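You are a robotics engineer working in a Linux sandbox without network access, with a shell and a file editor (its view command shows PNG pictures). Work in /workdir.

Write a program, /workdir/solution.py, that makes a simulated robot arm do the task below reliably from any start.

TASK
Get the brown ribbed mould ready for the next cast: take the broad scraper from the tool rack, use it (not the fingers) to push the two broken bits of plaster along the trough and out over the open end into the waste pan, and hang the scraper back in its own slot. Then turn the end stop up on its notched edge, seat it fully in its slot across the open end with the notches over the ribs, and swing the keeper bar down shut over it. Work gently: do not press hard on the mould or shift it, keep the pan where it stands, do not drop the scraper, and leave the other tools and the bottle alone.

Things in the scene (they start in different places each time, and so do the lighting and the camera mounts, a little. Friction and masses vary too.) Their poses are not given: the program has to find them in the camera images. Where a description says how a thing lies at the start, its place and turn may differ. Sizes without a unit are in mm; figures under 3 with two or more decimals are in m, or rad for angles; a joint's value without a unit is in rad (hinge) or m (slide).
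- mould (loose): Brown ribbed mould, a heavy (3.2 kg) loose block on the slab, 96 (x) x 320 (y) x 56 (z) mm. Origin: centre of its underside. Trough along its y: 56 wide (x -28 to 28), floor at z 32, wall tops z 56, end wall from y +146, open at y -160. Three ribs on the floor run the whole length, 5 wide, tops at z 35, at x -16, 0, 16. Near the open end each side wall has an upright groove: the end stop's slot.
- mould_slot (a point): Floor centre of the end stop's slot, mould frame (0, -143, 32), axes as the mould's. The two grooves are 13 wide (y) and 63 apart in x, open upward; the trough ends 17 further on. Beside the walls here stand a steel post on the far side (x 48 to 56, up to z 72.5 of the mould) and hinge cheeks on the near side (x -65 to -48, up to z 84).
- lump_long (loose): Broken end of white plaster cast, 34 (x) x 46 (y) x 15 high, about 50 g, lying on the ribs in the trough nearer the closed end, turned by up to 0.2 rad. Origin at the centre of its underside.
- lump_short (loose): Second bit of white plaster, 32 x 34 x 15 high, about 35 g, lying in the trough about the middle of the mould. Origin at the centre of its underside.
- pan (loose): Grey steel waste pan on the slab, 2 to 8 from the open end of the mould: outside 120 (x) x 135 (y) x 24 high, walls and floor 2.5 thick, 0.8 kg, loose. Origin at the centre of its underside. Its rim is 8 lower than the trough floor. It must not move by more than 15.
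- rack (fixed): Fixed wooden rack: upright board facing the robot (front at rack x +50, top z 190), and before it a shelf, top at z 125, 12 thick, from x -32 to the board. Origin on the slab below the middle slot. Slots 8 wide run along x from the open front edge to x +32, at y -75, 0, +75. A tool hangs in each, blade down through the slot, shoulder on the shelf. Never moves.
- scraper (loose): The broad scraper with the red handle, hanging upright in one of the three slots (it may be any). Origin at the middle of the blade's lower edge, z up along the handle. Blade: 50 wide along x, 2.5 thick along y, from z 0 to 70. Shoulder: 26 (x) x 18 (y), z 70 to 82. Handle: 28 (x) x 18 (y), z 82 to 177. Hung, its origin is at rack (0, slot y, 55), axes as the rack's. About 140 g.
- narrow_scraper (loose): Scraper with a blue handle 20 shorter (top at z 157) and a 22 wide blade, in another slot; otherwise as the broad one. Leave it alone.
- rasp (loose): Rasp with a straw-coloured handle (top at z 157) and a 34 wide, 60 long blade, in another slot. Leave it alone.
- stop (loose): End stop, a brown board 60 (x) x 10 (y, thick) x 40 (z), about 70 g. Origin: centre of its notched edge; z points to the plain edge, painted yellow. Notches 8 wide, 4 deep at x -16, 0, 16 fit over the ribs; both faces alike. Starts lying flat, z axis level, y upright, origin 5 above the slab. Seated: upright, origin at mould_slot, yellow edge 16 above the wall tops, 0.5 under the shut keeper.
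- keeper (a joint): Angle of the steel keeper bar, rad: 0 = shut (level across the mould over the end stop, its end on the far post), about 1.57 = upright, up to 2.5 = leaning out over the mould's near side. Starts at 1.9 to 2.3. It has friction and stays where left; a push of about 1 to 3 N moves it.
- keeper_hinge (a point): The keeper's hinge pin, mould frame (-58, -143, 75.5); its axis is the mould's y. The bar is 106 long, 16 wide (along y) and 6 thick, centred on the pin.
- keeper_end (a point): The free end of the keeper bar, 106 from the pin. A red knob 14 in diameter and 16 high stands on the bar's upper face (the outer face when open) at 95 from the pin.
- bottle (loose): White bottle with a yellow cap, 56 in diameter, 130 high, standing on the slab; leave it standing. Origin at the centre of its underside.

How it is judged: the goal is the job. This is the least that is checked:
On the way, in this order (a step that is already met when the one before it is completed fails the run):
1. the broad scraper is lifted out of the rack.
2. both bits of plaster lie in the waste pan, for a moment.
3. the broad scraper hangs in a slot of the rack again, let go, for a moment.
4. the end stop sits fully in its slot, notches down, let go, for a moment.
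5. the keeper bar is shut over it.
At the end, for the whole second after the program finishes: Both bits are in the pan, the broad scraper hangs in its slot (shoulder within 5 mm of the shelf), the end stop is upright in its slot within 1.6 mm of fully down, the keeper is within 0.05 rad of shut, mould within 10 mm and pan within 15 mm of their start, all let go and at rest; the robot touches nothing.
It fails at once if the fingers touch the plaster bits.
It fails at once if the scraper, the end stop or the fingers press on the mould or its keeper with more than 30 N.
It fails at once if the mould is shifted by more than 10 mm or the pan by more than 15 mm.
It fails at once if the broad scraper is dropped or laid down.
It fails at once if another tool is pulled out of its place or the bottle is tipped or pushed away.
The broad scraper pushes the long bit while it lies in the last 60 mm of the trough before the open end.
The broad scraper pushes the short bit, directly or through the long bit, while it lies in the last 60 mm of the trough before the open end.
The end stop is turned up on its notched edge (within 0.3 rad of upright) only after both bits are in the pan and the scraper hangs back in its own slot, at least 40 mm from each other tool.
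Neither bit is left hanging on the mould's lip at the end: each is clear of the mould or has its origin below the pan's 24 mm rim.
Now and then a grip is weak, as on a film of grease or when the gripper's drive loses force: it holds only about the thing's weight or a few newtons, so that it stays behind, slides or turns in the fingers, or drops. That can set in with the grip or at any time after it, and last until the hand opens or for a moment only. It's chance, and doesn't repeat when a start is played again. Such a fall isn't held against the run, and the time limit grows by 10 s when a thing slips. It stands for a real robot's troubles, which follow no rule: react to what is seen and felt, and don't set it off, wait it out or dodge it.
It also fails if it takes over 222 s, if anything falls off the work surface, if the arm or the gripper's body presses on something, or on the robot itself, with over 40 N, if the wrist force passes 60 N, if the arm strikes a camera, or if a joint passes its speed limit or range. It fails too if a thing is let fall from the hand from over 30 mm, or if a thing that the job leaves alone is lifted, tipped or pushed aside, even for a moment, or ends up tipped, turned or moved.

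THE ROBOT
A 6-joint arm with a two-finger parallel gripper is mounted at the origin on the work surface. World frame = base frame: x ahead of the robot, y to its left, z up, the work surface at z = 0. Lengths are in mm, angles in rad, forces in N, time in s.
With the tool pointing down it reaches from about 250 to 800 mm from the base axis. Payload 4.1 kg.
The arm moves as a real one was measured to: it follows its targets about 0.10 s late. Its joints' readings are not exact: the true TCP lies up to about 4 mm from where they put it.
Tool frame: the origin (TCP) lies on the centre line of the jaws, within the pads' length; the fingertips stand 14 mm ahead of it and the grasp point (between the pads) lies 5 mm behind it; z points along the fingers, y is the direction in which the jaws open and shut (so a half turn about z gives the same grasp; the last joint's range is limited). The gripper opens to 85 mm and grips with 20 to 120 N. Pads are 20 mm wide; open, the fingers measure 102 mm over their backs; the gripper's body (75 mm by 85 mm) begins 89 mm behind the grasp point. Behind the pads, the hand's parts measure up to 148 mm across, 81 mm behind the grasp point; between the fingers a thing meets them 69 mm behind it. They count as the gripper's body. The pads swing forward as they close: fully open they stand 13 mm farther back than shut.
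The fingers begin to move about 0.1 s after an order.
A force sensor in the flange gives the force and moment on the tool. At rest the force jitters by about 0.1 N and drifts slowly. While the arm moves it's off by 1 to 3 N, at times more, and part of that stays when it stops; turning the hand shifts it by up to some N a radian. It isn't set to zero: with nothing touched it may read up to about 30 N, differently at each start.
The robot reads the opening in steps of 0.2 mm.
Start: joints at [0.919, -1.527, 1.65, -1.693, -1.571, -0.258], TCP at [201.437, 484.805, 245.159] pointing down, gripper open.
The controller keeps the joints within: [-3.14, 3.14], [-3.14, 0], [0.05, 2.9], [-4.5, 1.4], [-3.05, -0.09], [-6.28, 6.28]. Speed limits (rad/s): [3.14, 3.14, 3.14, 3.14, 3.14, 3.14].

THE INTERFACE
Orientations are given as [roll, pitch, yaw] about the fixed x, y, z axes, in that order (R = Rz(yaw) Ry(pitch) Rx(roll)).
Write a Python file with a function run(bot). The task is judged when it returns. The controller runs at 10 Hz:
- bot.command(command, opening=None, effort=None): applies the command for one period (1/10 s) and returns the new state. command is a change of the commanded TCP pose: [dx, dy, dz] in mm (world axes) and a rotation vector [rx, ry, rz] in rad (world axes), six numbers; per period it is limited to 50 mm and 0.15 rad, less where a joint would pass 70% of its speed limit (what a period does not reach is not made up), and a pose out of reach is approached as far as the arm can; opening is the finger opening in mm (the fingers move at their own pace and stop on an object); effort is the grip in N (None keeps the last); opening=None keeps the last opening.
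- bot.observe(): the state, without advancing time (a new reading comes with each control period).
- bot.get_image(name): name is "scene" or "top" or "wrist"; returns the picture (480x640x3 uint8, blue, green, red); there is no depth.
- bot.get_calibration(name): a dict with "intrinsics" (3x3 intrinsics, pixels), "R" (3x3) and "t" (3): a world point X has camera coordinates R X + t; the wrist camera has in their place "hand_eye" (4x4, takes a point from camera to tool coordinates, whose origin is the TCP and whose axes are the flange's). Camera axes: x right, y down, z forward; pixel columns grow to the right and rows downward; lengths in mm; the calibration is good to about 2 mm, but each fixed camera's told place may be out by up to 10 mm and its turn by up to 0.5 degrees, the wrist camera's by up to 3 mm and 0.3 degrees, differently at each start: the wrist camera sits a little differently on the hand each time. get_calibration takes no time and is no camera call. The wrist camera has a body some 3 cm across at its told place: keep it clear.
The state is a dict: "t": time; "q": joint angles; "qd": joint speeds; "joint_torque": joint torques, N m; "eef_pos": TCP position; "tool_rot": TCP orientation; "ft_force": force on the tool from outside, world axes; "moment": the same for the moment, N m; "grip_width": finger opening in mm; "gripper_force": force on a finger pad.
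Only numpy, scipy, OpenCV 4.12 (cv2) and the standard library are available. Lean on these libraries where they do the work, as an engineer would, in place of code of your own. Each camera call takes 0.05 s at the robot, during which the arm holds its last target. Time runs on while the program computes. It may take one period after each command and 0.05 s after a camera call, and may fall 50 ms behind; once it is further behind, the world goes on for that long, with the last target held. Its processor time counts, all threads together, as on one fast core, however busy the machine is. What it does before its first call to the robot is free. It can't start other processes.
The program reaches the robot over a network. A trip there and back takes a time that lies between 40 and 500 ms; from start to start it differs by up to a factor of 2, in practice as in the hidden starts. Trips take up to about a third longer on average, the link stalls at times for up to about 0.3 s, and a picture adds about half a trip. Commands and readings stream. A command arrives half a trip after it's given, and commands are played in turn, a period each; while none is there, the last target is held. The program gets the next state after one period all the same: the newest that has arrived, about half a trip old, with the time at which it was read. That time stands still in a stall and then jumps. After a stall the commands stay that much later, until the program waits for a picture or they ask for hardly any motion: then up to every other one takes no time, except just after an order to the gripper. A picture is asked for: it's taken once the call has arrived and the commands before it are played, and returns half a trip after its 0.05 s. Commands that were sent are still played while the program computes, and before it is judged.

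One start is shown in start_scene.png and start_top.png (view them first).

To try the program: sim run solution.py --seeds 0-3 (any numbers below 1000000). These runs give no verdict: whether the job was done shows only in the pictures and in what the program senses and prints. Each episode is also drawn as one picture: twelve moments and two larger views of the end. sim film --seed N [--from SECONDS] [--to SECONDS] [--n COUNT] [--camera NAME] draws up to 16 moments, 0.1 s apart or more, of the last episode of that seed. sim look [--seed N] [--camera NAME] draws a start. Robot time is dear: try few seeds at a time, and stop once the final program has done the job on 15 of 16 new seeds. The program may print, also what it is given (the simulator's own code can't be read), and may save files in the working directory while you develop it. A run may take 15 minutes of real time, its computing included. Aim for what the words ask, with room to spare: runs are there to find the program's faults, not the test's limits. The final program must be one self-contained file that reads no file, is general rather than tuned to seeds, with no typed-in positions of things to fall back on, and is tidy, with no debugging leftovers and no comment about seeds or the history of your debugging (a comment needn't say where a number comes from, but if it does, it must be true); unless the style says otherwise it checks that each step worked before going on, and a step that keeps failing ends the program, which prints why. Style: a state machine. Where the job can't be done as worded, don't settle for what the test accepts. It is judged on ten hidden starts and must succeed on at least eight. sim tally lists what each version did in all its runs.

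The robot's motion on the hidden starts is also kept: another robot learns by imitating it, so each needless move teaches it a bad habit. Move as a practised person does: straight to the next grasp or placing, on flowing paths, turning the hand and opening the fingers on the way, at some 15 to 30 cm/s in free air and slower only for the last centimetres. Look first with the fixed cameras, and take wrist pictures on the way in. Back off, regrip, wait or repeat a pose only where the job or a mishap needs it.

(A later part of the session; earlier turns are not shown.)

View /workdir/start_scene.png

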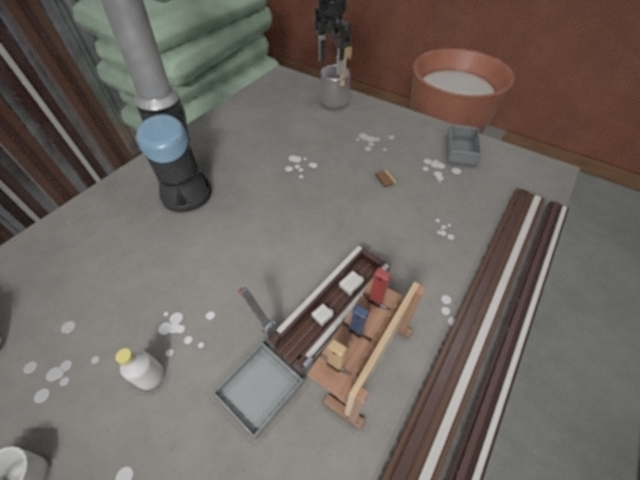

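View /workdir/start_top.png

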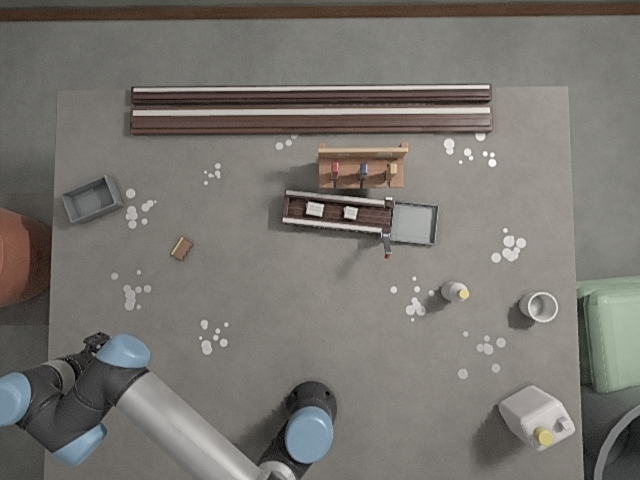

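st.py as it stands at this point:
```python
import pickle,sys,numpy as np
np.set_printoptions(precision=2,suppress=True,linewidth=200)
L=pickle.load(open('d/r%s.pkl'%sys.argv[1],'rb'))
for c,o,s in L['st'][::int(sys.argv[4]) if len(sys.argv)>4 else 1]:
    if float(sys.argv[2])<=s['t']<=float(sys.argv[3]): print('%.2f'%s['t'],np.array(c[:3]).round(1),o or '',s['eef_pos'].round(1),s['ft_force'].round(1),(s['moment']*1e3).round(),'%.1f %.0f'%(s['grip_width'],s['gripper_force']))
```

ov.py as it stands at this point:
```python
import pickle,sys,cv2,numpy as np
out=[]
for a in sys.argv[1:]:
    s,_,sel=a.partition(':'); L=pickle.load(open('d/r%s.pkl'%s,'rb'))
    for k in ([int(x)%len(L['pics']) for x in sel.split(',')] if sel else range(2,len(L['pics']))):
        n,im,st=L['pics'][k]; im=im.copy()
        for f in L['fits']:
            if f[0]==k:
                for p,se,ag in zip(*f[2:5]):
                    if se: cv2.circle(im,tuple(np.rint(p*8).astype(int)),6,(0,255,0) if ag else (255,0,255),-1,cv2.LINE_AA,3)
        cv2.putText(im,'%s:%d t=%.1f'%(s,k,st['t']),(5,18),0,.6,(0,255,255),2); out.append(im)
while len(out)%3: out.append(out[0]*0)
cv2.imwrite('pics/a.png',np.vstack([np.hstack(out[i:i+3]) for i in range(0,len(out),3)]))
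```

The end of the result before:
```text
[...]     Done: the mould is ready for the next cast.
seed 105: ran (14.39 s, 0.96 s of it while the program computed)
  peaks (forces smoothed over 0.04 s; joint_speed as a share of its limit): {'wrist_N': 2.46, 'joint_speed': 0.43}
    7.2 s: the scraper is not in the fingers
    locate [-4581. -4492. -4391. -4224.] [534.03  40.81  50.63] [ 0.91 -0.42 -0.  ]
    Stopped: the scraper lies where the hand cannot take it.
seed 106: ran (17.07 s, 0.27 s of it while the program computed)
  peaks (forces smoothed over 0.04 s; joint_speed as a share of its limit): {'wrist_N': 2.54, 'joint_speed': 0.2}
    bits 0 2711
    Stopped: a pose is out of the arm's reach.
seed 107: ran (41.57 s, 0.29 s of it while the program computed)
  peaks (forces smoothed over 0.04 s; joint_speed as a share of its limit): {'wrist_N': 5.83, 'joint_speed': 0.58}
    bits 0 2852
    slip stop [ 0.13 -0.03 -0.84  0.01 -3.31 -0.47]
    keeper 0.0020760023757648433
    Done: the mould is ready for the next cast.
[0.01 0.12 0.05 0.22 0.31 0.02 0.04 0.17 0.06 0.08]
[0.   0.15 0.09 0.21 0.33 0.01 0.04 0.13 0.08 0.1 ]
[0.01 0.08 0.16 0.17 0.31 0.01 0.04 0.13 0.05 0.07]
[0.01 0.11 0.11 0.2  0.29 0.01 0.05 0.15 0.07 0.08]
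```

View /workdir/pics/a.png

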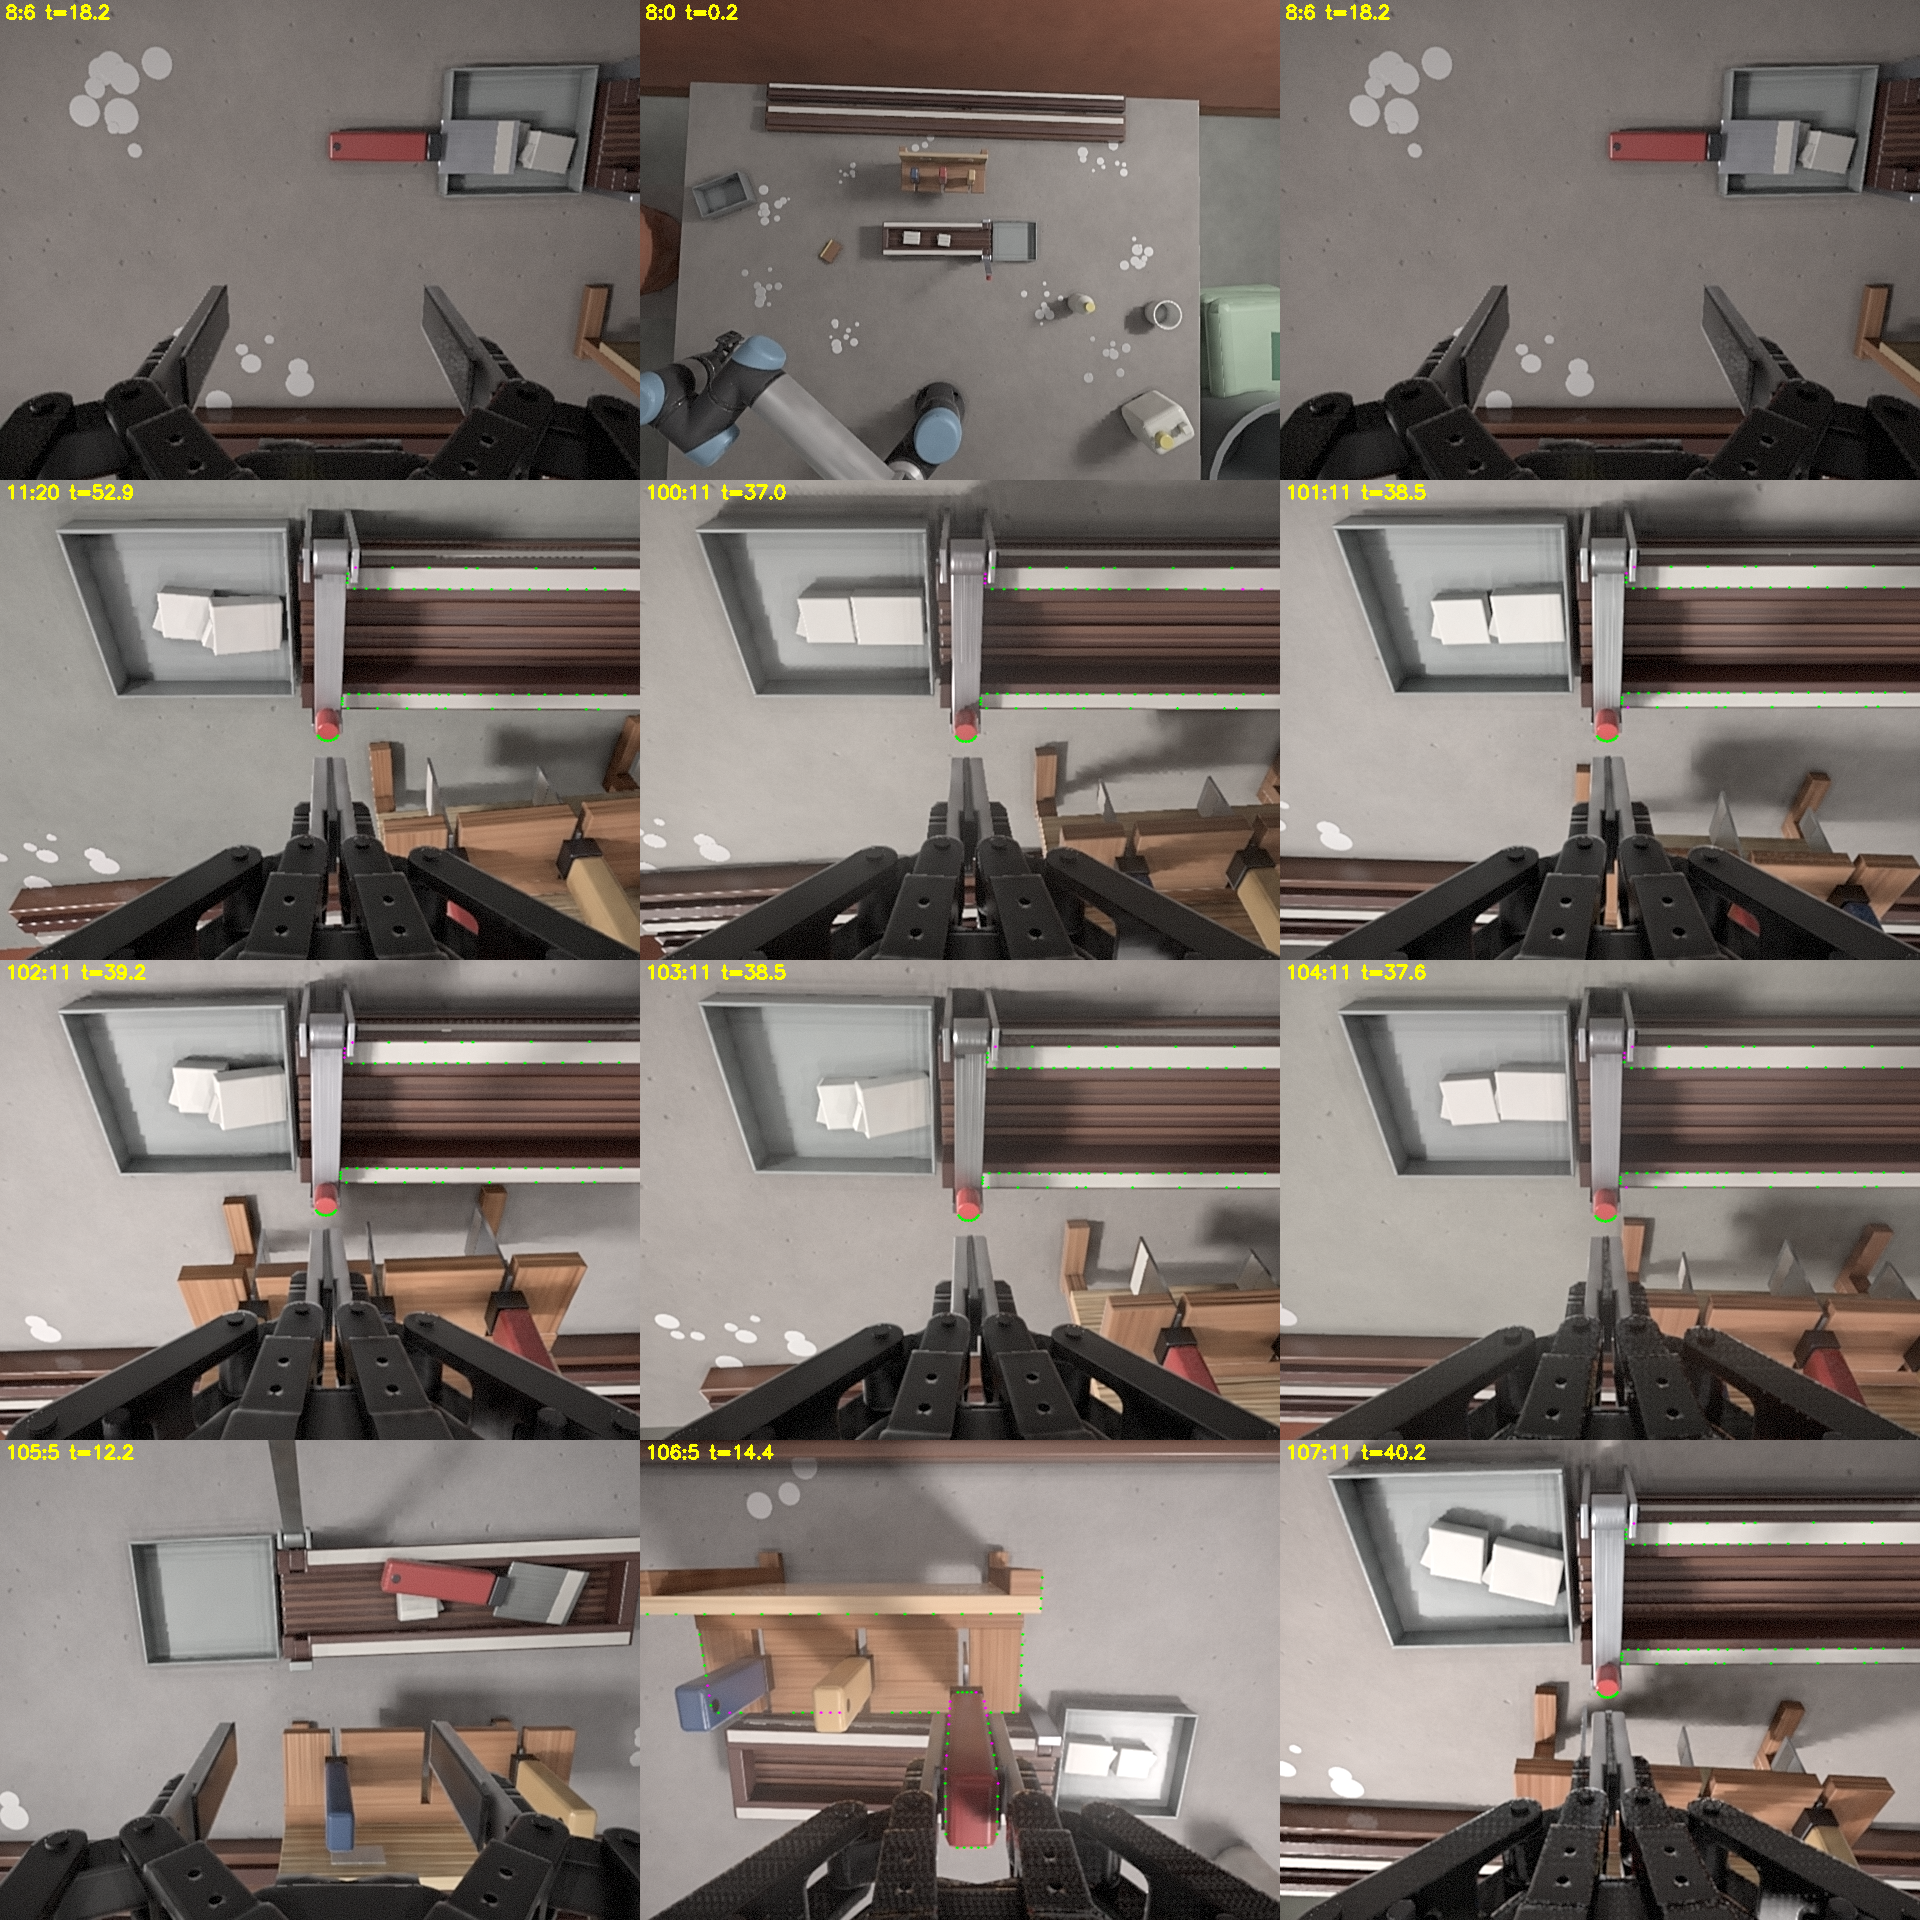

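```bash
cd /workdir; python3 st.py 105 4.9 7.2; python3 st.py 11 25.2 26.7; grep -A7 -E "^seed 10[06]: " all.log; python3 -c "
from dev import *
q=np.array([.9,-1,1.6,-1.85,-2.3,2.0])
for x,y in ((540,440),(540,300),(450,450),(360,440),(500,420)):
  print(x,y,[(lambda r: None if r is None else round(r[2],2))(inverse(raised(frame(x,y,rz=a)@FLAT@ENDS_GRASP,25)@frame(z=-30),q)) for a in (-.7,-.5,-.25,0,.35,.7)])
"; sim film --seed 105 --from 6.0 --to 7.5 --n 12 --camera wrist | awk '{print $2}' | xargs -I{} cp {} pics/b.png; python3 ov.py 106:4 103:4 105:4
```

View /workdir/pics/b.png

View /workdir/pics/a.png

```text
4.92 [0. 0. 0.]  [681.2  19.6 183.4] [7.  0.9 8. ] [-170. -131.  167.] 31.9 0
5.02 [0. 0. 0.]  [681.2  19.6 183.4] [7.9 6.4 6.2] [1174. -253.  163.] 18.2 3
5.12 [0. 0. 0.]  [681.2  19.7 183.3] [7.2 1.7 7.2] [ 113. -125.  151.] 17.4 31
5.22 [-0.   0.   3.1]  [681.2  19.7 183.3] [6.9 1.6 7.1] [ 110. -125.  148.] 17.4 31
5.32 [-0.2  0.   9.9]  [681.1  19.7 183.6] [7.2 1.6 5.8] [  80. -146.  150.] 17.4 31
5.42 [-0.1  0.  15.2]  [681.   19.7 186.6] [6.2 1.2 4.9] [  38. -146.  143.] 17.4 31
5.52 [-0.1  0.  19.3]  [680.9  19.7 195.3] [6.4 1.1 5.1] [  -5. -120.  171.] 17.4 31
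5.62 [-2.9 -0.  18.8]  [680.9  19.7 209.6] [7.1 1.3 4.6] [ -29. -127.  161.] 17.4 31
5.72 [-11.5  -0.2  11.6]  [680.7  19.6 227.8] [7.8 1.5 4.8] [ -18. -166.  166.] 17.4 31
5.82 [-20.6  -0.3   2.6]  [677.5  19.6 245.9] [8.3 1.3 6.4] [  75. -327.  148.] 17.4 31
5.92 [-20.6  -0.3   0.1]  [667.1  19.3 258.1] [8.6 1.1 7.3] [-181. -343.  181.] 17.4 31
6.02 [-14.    6.5  -0. ]  [648.9  19.1 262.9] [7.  1.5 6.6] [-179. -159.  195.] 17.4 31
6.12 [-8.6 17.6  0. ]  [627.9  19.9 263.9] [ 6.6 -0.3  6.1] [-289.   -8.  176.] 17.4 31
6.22 [-9.9 22.9  0. ]  [613.4  26.9 264. ] [ 6.8 -0.9  5.6] [-381.    8.  172.] 17.4 31
6.31 [-10.8  24.9   0. ]  [605.   39.7 264. ] [ 6.5 -0.7  5.5] [-337. -120.  158.] 17.4 31
6.42 [-10.8  24.9   0. ]  [593.6  64.9 263.8] [7.2 1.2 6.8] [-221. -137.  176.] 17.4 31
6.53 [-10.5  24.3   0. ]  [583.   89.3 263.8] [ 7.2 -0.1  6.1] [-174. -130.  169.] 17.4 31
6.62 [-8.5 19.6  0. ]  [573.2 112.1 263.9] [ 6.8 -0.2  6.7] [-155. -126.  168.] 17.4 31
6.72 [-6.1 14.   0. ]  [562.1 137.8 263.9] [6.3 1.4 7.3] [-84. -93. 164.] 17.4 31
6.82 [-3.4  8.   0. ]  [554.1 156.1 263.9] [6.5 1.1 6.8] [-42. -70. 168.] 17.4 31
6.92 [-1.4  3.3  0. ]  [547.2 171.7 263.9] [7.  1.3 6. ] [-34. -57. 169.] 17.4 31
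7.02 [ 0.  0. -0.]  [543.7 179.8 263.9] [7.1 2.  6.1] [-44. -55. 177.] 17.4 31
25.23 [ 0.2 -1.5 -9.8]  [482.2 316.3  68.5] [-7.4  7.2 -5.9] [  -9. -108.  -90.] 30.0 0
25.33 [-0.  -0.3 -8.2]  [482.4 314.6  59.7] [-7.6  6.3 -6.5] [ -27. -107.  -83.] 30.0 0
25.43 [-0.  -0.  -8.2]  [482.4 313.5  50.7] [-7.5  7.  -6.9] [ -44. -107.  -85.] 30.0 0
25.52 [-0.  -0.  -7.4]  [482.4 313.2  43.1] [-8.2  6.5 -5.9] [ -28. -102.  -96.] 30.0 0
25.63 [-0.  -0.  -2.7]  [482.4 313.1  34.5] [-7.3  7.  -6.2] [ -27. -103.  -92.] 30.0 0
25.73 [ 0.  0. -0.]  [482.3 313.1  29.3] [-7.5  7.5 -6.3] [-27. -89. -87.] 30.0 0
25.82 [ 0. -0.  0.]  [482.2 313.1  26.8] [-7.6  7.  -6.8] [ -23. -105.  -80.] 30.0 0
25.93 [0. 0. 0.]  [482.3 313.1  26.3] [-7.3  6.9 -6.4] [ -24. -103.  -78.] 15.3 0
26.02 [0. 0. 0.]  [482.4 313.2  26.4] [-7.3  6.8 -5.5] [  12. -114.  -89.] 8.7 23
26.13 [0.  0.  3.2]  [482.4 313.2  26.4] [-7.4  6.9 -5.1] [ -5. -82. -80.] 8.7 23
26.23 [ 0.1  0.  10.3]  [482.2 313.1  27.3] [-7.9  6.3 -7.5] [ -23. -115.  -88.] 9.5 9
26.32 [ 0.1  0.  10.7]  [482.1 313.1  31.6] [-7.5  6.9 -7.5] [ -40. -104.  -84.] 9.7 4
26.43 [-0.  -0.   5.4]  [482.4 313.1  41.8] [-7.1  6.8 -7.3] [ -43. -113.  -86.] 9.7 3
26.53 [ 0.  0. -0.]  [482.6 313.2  50.8] [-7.1  6.9 -7.1] [ -22. -110.  -83.] 7.7 26
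seed 100: ran (38.43 s, 0.34 s of it while the program computed)
  peaks (forces smoothed over 0.04 s; joint_speed as a share of its limit): {'wrist_N': 4.78, 'joint_speed': 0.58}
  printed:
    mould [  0.54 540.     4.    -0.08]
    rack [  0.72 664.    36.     0.  ]
    keeper red 12.015259 3.0551758
    stop [[ 12.04 673.   -65.     3.14]
     [  3.35 456.48 273.79   0.38]]
--
seed 106: ran (17.07 s, 0.27 s of it while the program computed)
  peaks (forces smoothed over 0.04 s; joint_speed as a share of its limit): {'wrist_N': 2.54, 'joint_speed': 0.2}
  printed:
    mould [  0.55 532.   -36.    -0.04]
    rack [  0.79 660.   -24.     0.  ]
    keeper red 27.052002 4.1174316
    stop [[  2.11 514.41 441.93   5.86]]
      fit 0.6 hand 30/30 d [0. 0. 0. 0. 0. 0.] sd [0. 0. 0.] res 0.13 J 
540 440 [None, None, None, np.float64(0.58), np.float64(1.02), np.float64(1.38)]
540 300 [np.float64(0.67), np.float64(0.8), np.float64(0.99), np.float64(1.2), np.float64(1.5), np.float64(1.79)]
450 450 [np.float64(0.37), np.float64(0.47), np.float64(0.65), np.float64(0.87), np.float64(1.18), np.float64(1.5)]
360 440 [np.float64(0.89), np.float64(0.92), np.float64(1.0), np.float64(1.13), np.float64(1.37), np.float64(1.64)]
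500 420 [None, np.float64(0.34), np.float64(0.6), np.float64(0.85), np.float64(1.2), np.float64(1.52)]
```

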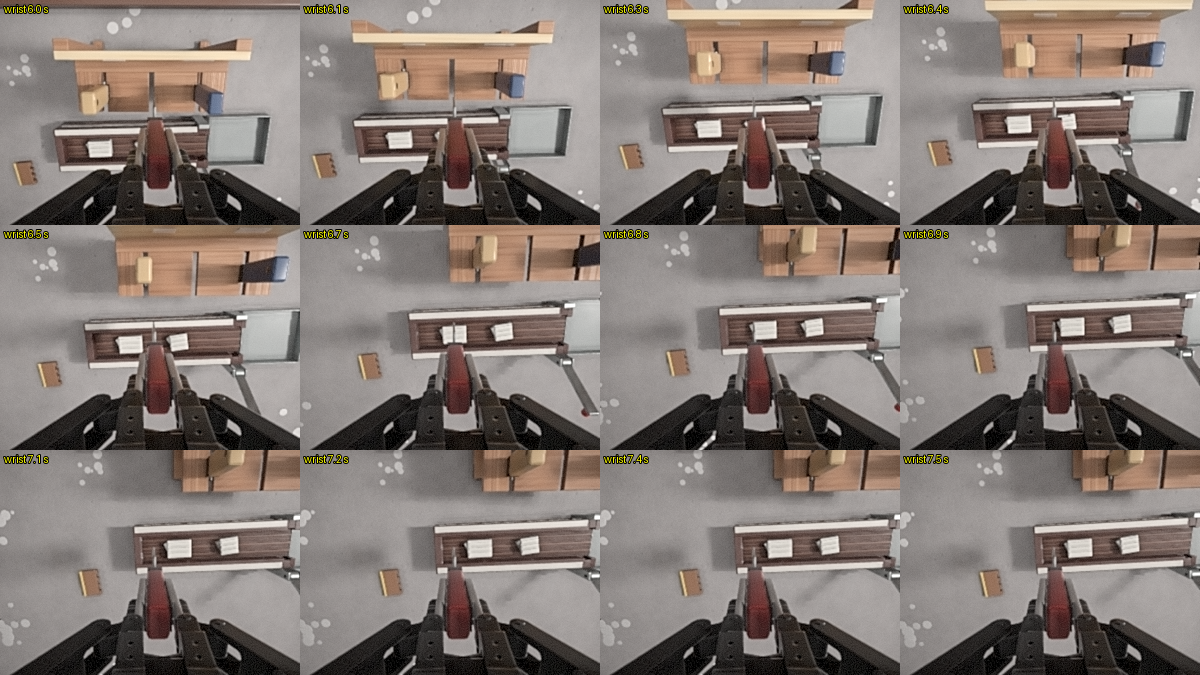

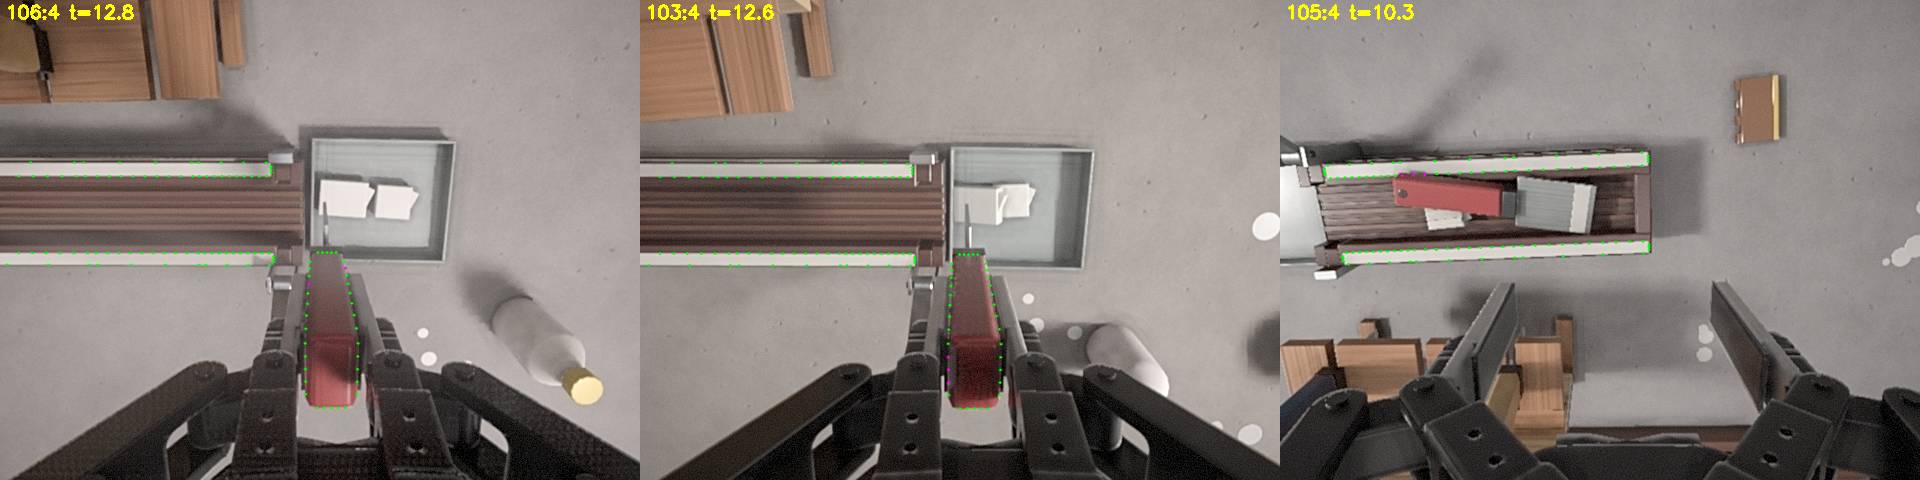

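```bash
cd /workdir; grep -A13 -E "^seed 105: " all.log | cut -c1-150; tac all.log | sed '/^seed 100: /q' | tac | grep -E "fit .* (scraper|hand|rack)|slip scraper|keeper red" | awk '{printf "%s ", ($1=="fit")? $3 ":" $4 : ($1=="keeper"? "\nred " $3 : "")}'; echo; tac all.log | sed '/^seed 100: /q' | tac | grep "slip scraper" | paste - - -; python3 - <<'E'
import pickle,cv2,numpy as np
o=[]
for s,k in ((105,1),(105,2),(105,3),(107,3)):
    L=pickle.load(open('d/r%d.pkl'%s,'rb')); y=90 if k==2 else 200; im=cv2.resize(L['pics'][k][1][y:y+240,170:470],None,fx=3,fy=3,interpolation=cv2.INTER_CUBIC)
    for f in L['fits']:
        if f[0]==k:
            for p,se,ag in zip(*f[2:5]):
                if se: cv2.circle(im,tuple(((p-(170,y)+.5)*3).astype(int)),2,(0,255,0) if ag else (255,0,255),-1)
    o.append(im)
cv2.imwrite('pics/a.png',np.vstack([np.hstack(o[:2]),np.hstack(o[2:])]))
E
```

View /workdir/pics/a.png

```text
seed 105: ran (14.39 s, 0.96 s of it while the program computed)
  peaks (forces smoothed over 0.04 s; joint_speed as a share of its limit): {'wrist_N': 2.46, 'joint_speed': 0.43}
  printed:
    mould [  0.59 556.    68.     0.  ]
    rack [  0.8 688.   32.    0. ]
    keeper red 33.6709 3.428955
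    stop [[  1.   471.   342.     6.28]]
      fit 0.6 hand 9/30 d [0. 0. 0. 0. 0. 0.] sd [0. 0. 0.] res 0.23 J 
      fit 3.7 rack 42/54 d [ -9.84 -10.73   0.     0.     0.    19.72] sd [2.13 2.44 0.  ] res 0.23 J 
      fit 3.7 scraper 33/36 d [ 1.18 -0.08 -0.14  2.88  8.15 18.32] sd [1.88 1.27 0.3 ] res 0.40 J 
      fit 7.2 scraper 15/36 d [ 0.   -0.01  1.56  0.03 25.17  0.23] sd [0.3  0.2  3.34] res 0.25 J 
    7.2 s: the scraper is not in the fingers
      fit 10.3 mould 93/96 d [ 4.2   6.28  0.    0.    0.   37.62] sd [2.36 2.17 0.  ] res 0.17 J [ 0.1   0.99 -0.01 -3.41  2.23  5.23]
    locate [-4581. -4492. -4391. -4224.] [534.03  40.81  50.63] [ 0.91 -0.42 -0.  ]

red 12.015259 hand:30/30 rack:45/53 scraper:34/36 scraper:28/36  scraper:27/36  scraper:32/36  rack:42/51 
red 31.381104 hand:30/30 rack:50/56 scraper:36/36 scraper:34/36  scraper:33/36  scraper:32/36  rack:51/56 
red 14.725464 hand:30/30 rack:43/51 scraper:36/36 scraper:34/36  scraper:31/36  scraper:33/36  rack:40/48 
red 37.813965 hand:19/30 rack:42/56 scraper:30/36 scraper:32/36  scraper:33/36  scraper:33/36  rack:43/52 
red 31.234863 hand:30/30 rack:51/56 scraper:35/36 scraper:35/36  scraper:34/36  scraper:33/36  rack:51/56 
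red 33.6709 hand:9/30 rack:42/54 scraper:33/36 scraper:15/36 
red 27.052002 hand:30/30 rack:44/51 scraper:34/36 scraper:29/36  scraper:34/36  scraper:24/36  rack:46/52 
red 25.034302 hand:30/30 rack:42/51 scraper:33/36 scraper:26/36  scraper:25/36  scraper:24/36  rack:44/52 
    slip scraper [-0.04 -0.04  1.06  0.89  9.37  0.2 ]	    slip scraper [-0.04 -0.    1.    1.18  9.42  0.29]	    slip scraper [-0.17 -0.08  0.76  0.47  8.85  0.55]
    slip scraper [-0.37 -0.07 -0.14  0.31 15.09 -0.15]	    slip scraper [-0.21 -0.07  0.09  0.92 15.93 -0.44]	    slip scraper [-0.29 -0.1  -0.19  1.2  12.71  0.03]
    slip scraper [-0.01 -0.13  1.18  1.57  7.65 -0.03]	    slip scraper [ 0.   -0.01  1.06  0.74  7.3   0.19]	    slip scraper [-0.05 -0.11  1.02  1.41  5.08 -0.23]
    slip scraper [ 0.04 -0.32  0.71  2.13 14.81  0.42]	    slip scraper [-0.06 -0.38  0.54  2.01 10.83 -0.03]	    slip scraper [ 0.08 -0.29  0.69  1.1   8.94 -0.13]
    slip scraper [-0.06 -0.03 -0.1  -0.32 13.81  0.21]	    slip scraper [-0.02 -0.03  0.03 -0.22 16.81  0.36]	    slip scraper [-0.   -0.03 -0.1   0.6  13.55  0.65]
    slip scraper [-0.12  0.01  1.29  0.98 -0.95  0.5 ]	    slip scraper [-0.09 -0.08  1.39  1.39  0.49  0.4 ]	    slip scraper [-0.05 -0.09  1.3   0.92 -2.68  0.3 ]
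    slip scraper [-0.11 -0.08 -2.47  2.34 16.71  0.74]	    slip scraper [-0.07 -0.08 -2.38  2.16 18.27  0.11]	    slip scraper [-0.07 -0.06 -2.41  2.4  17.5   0.24]
```

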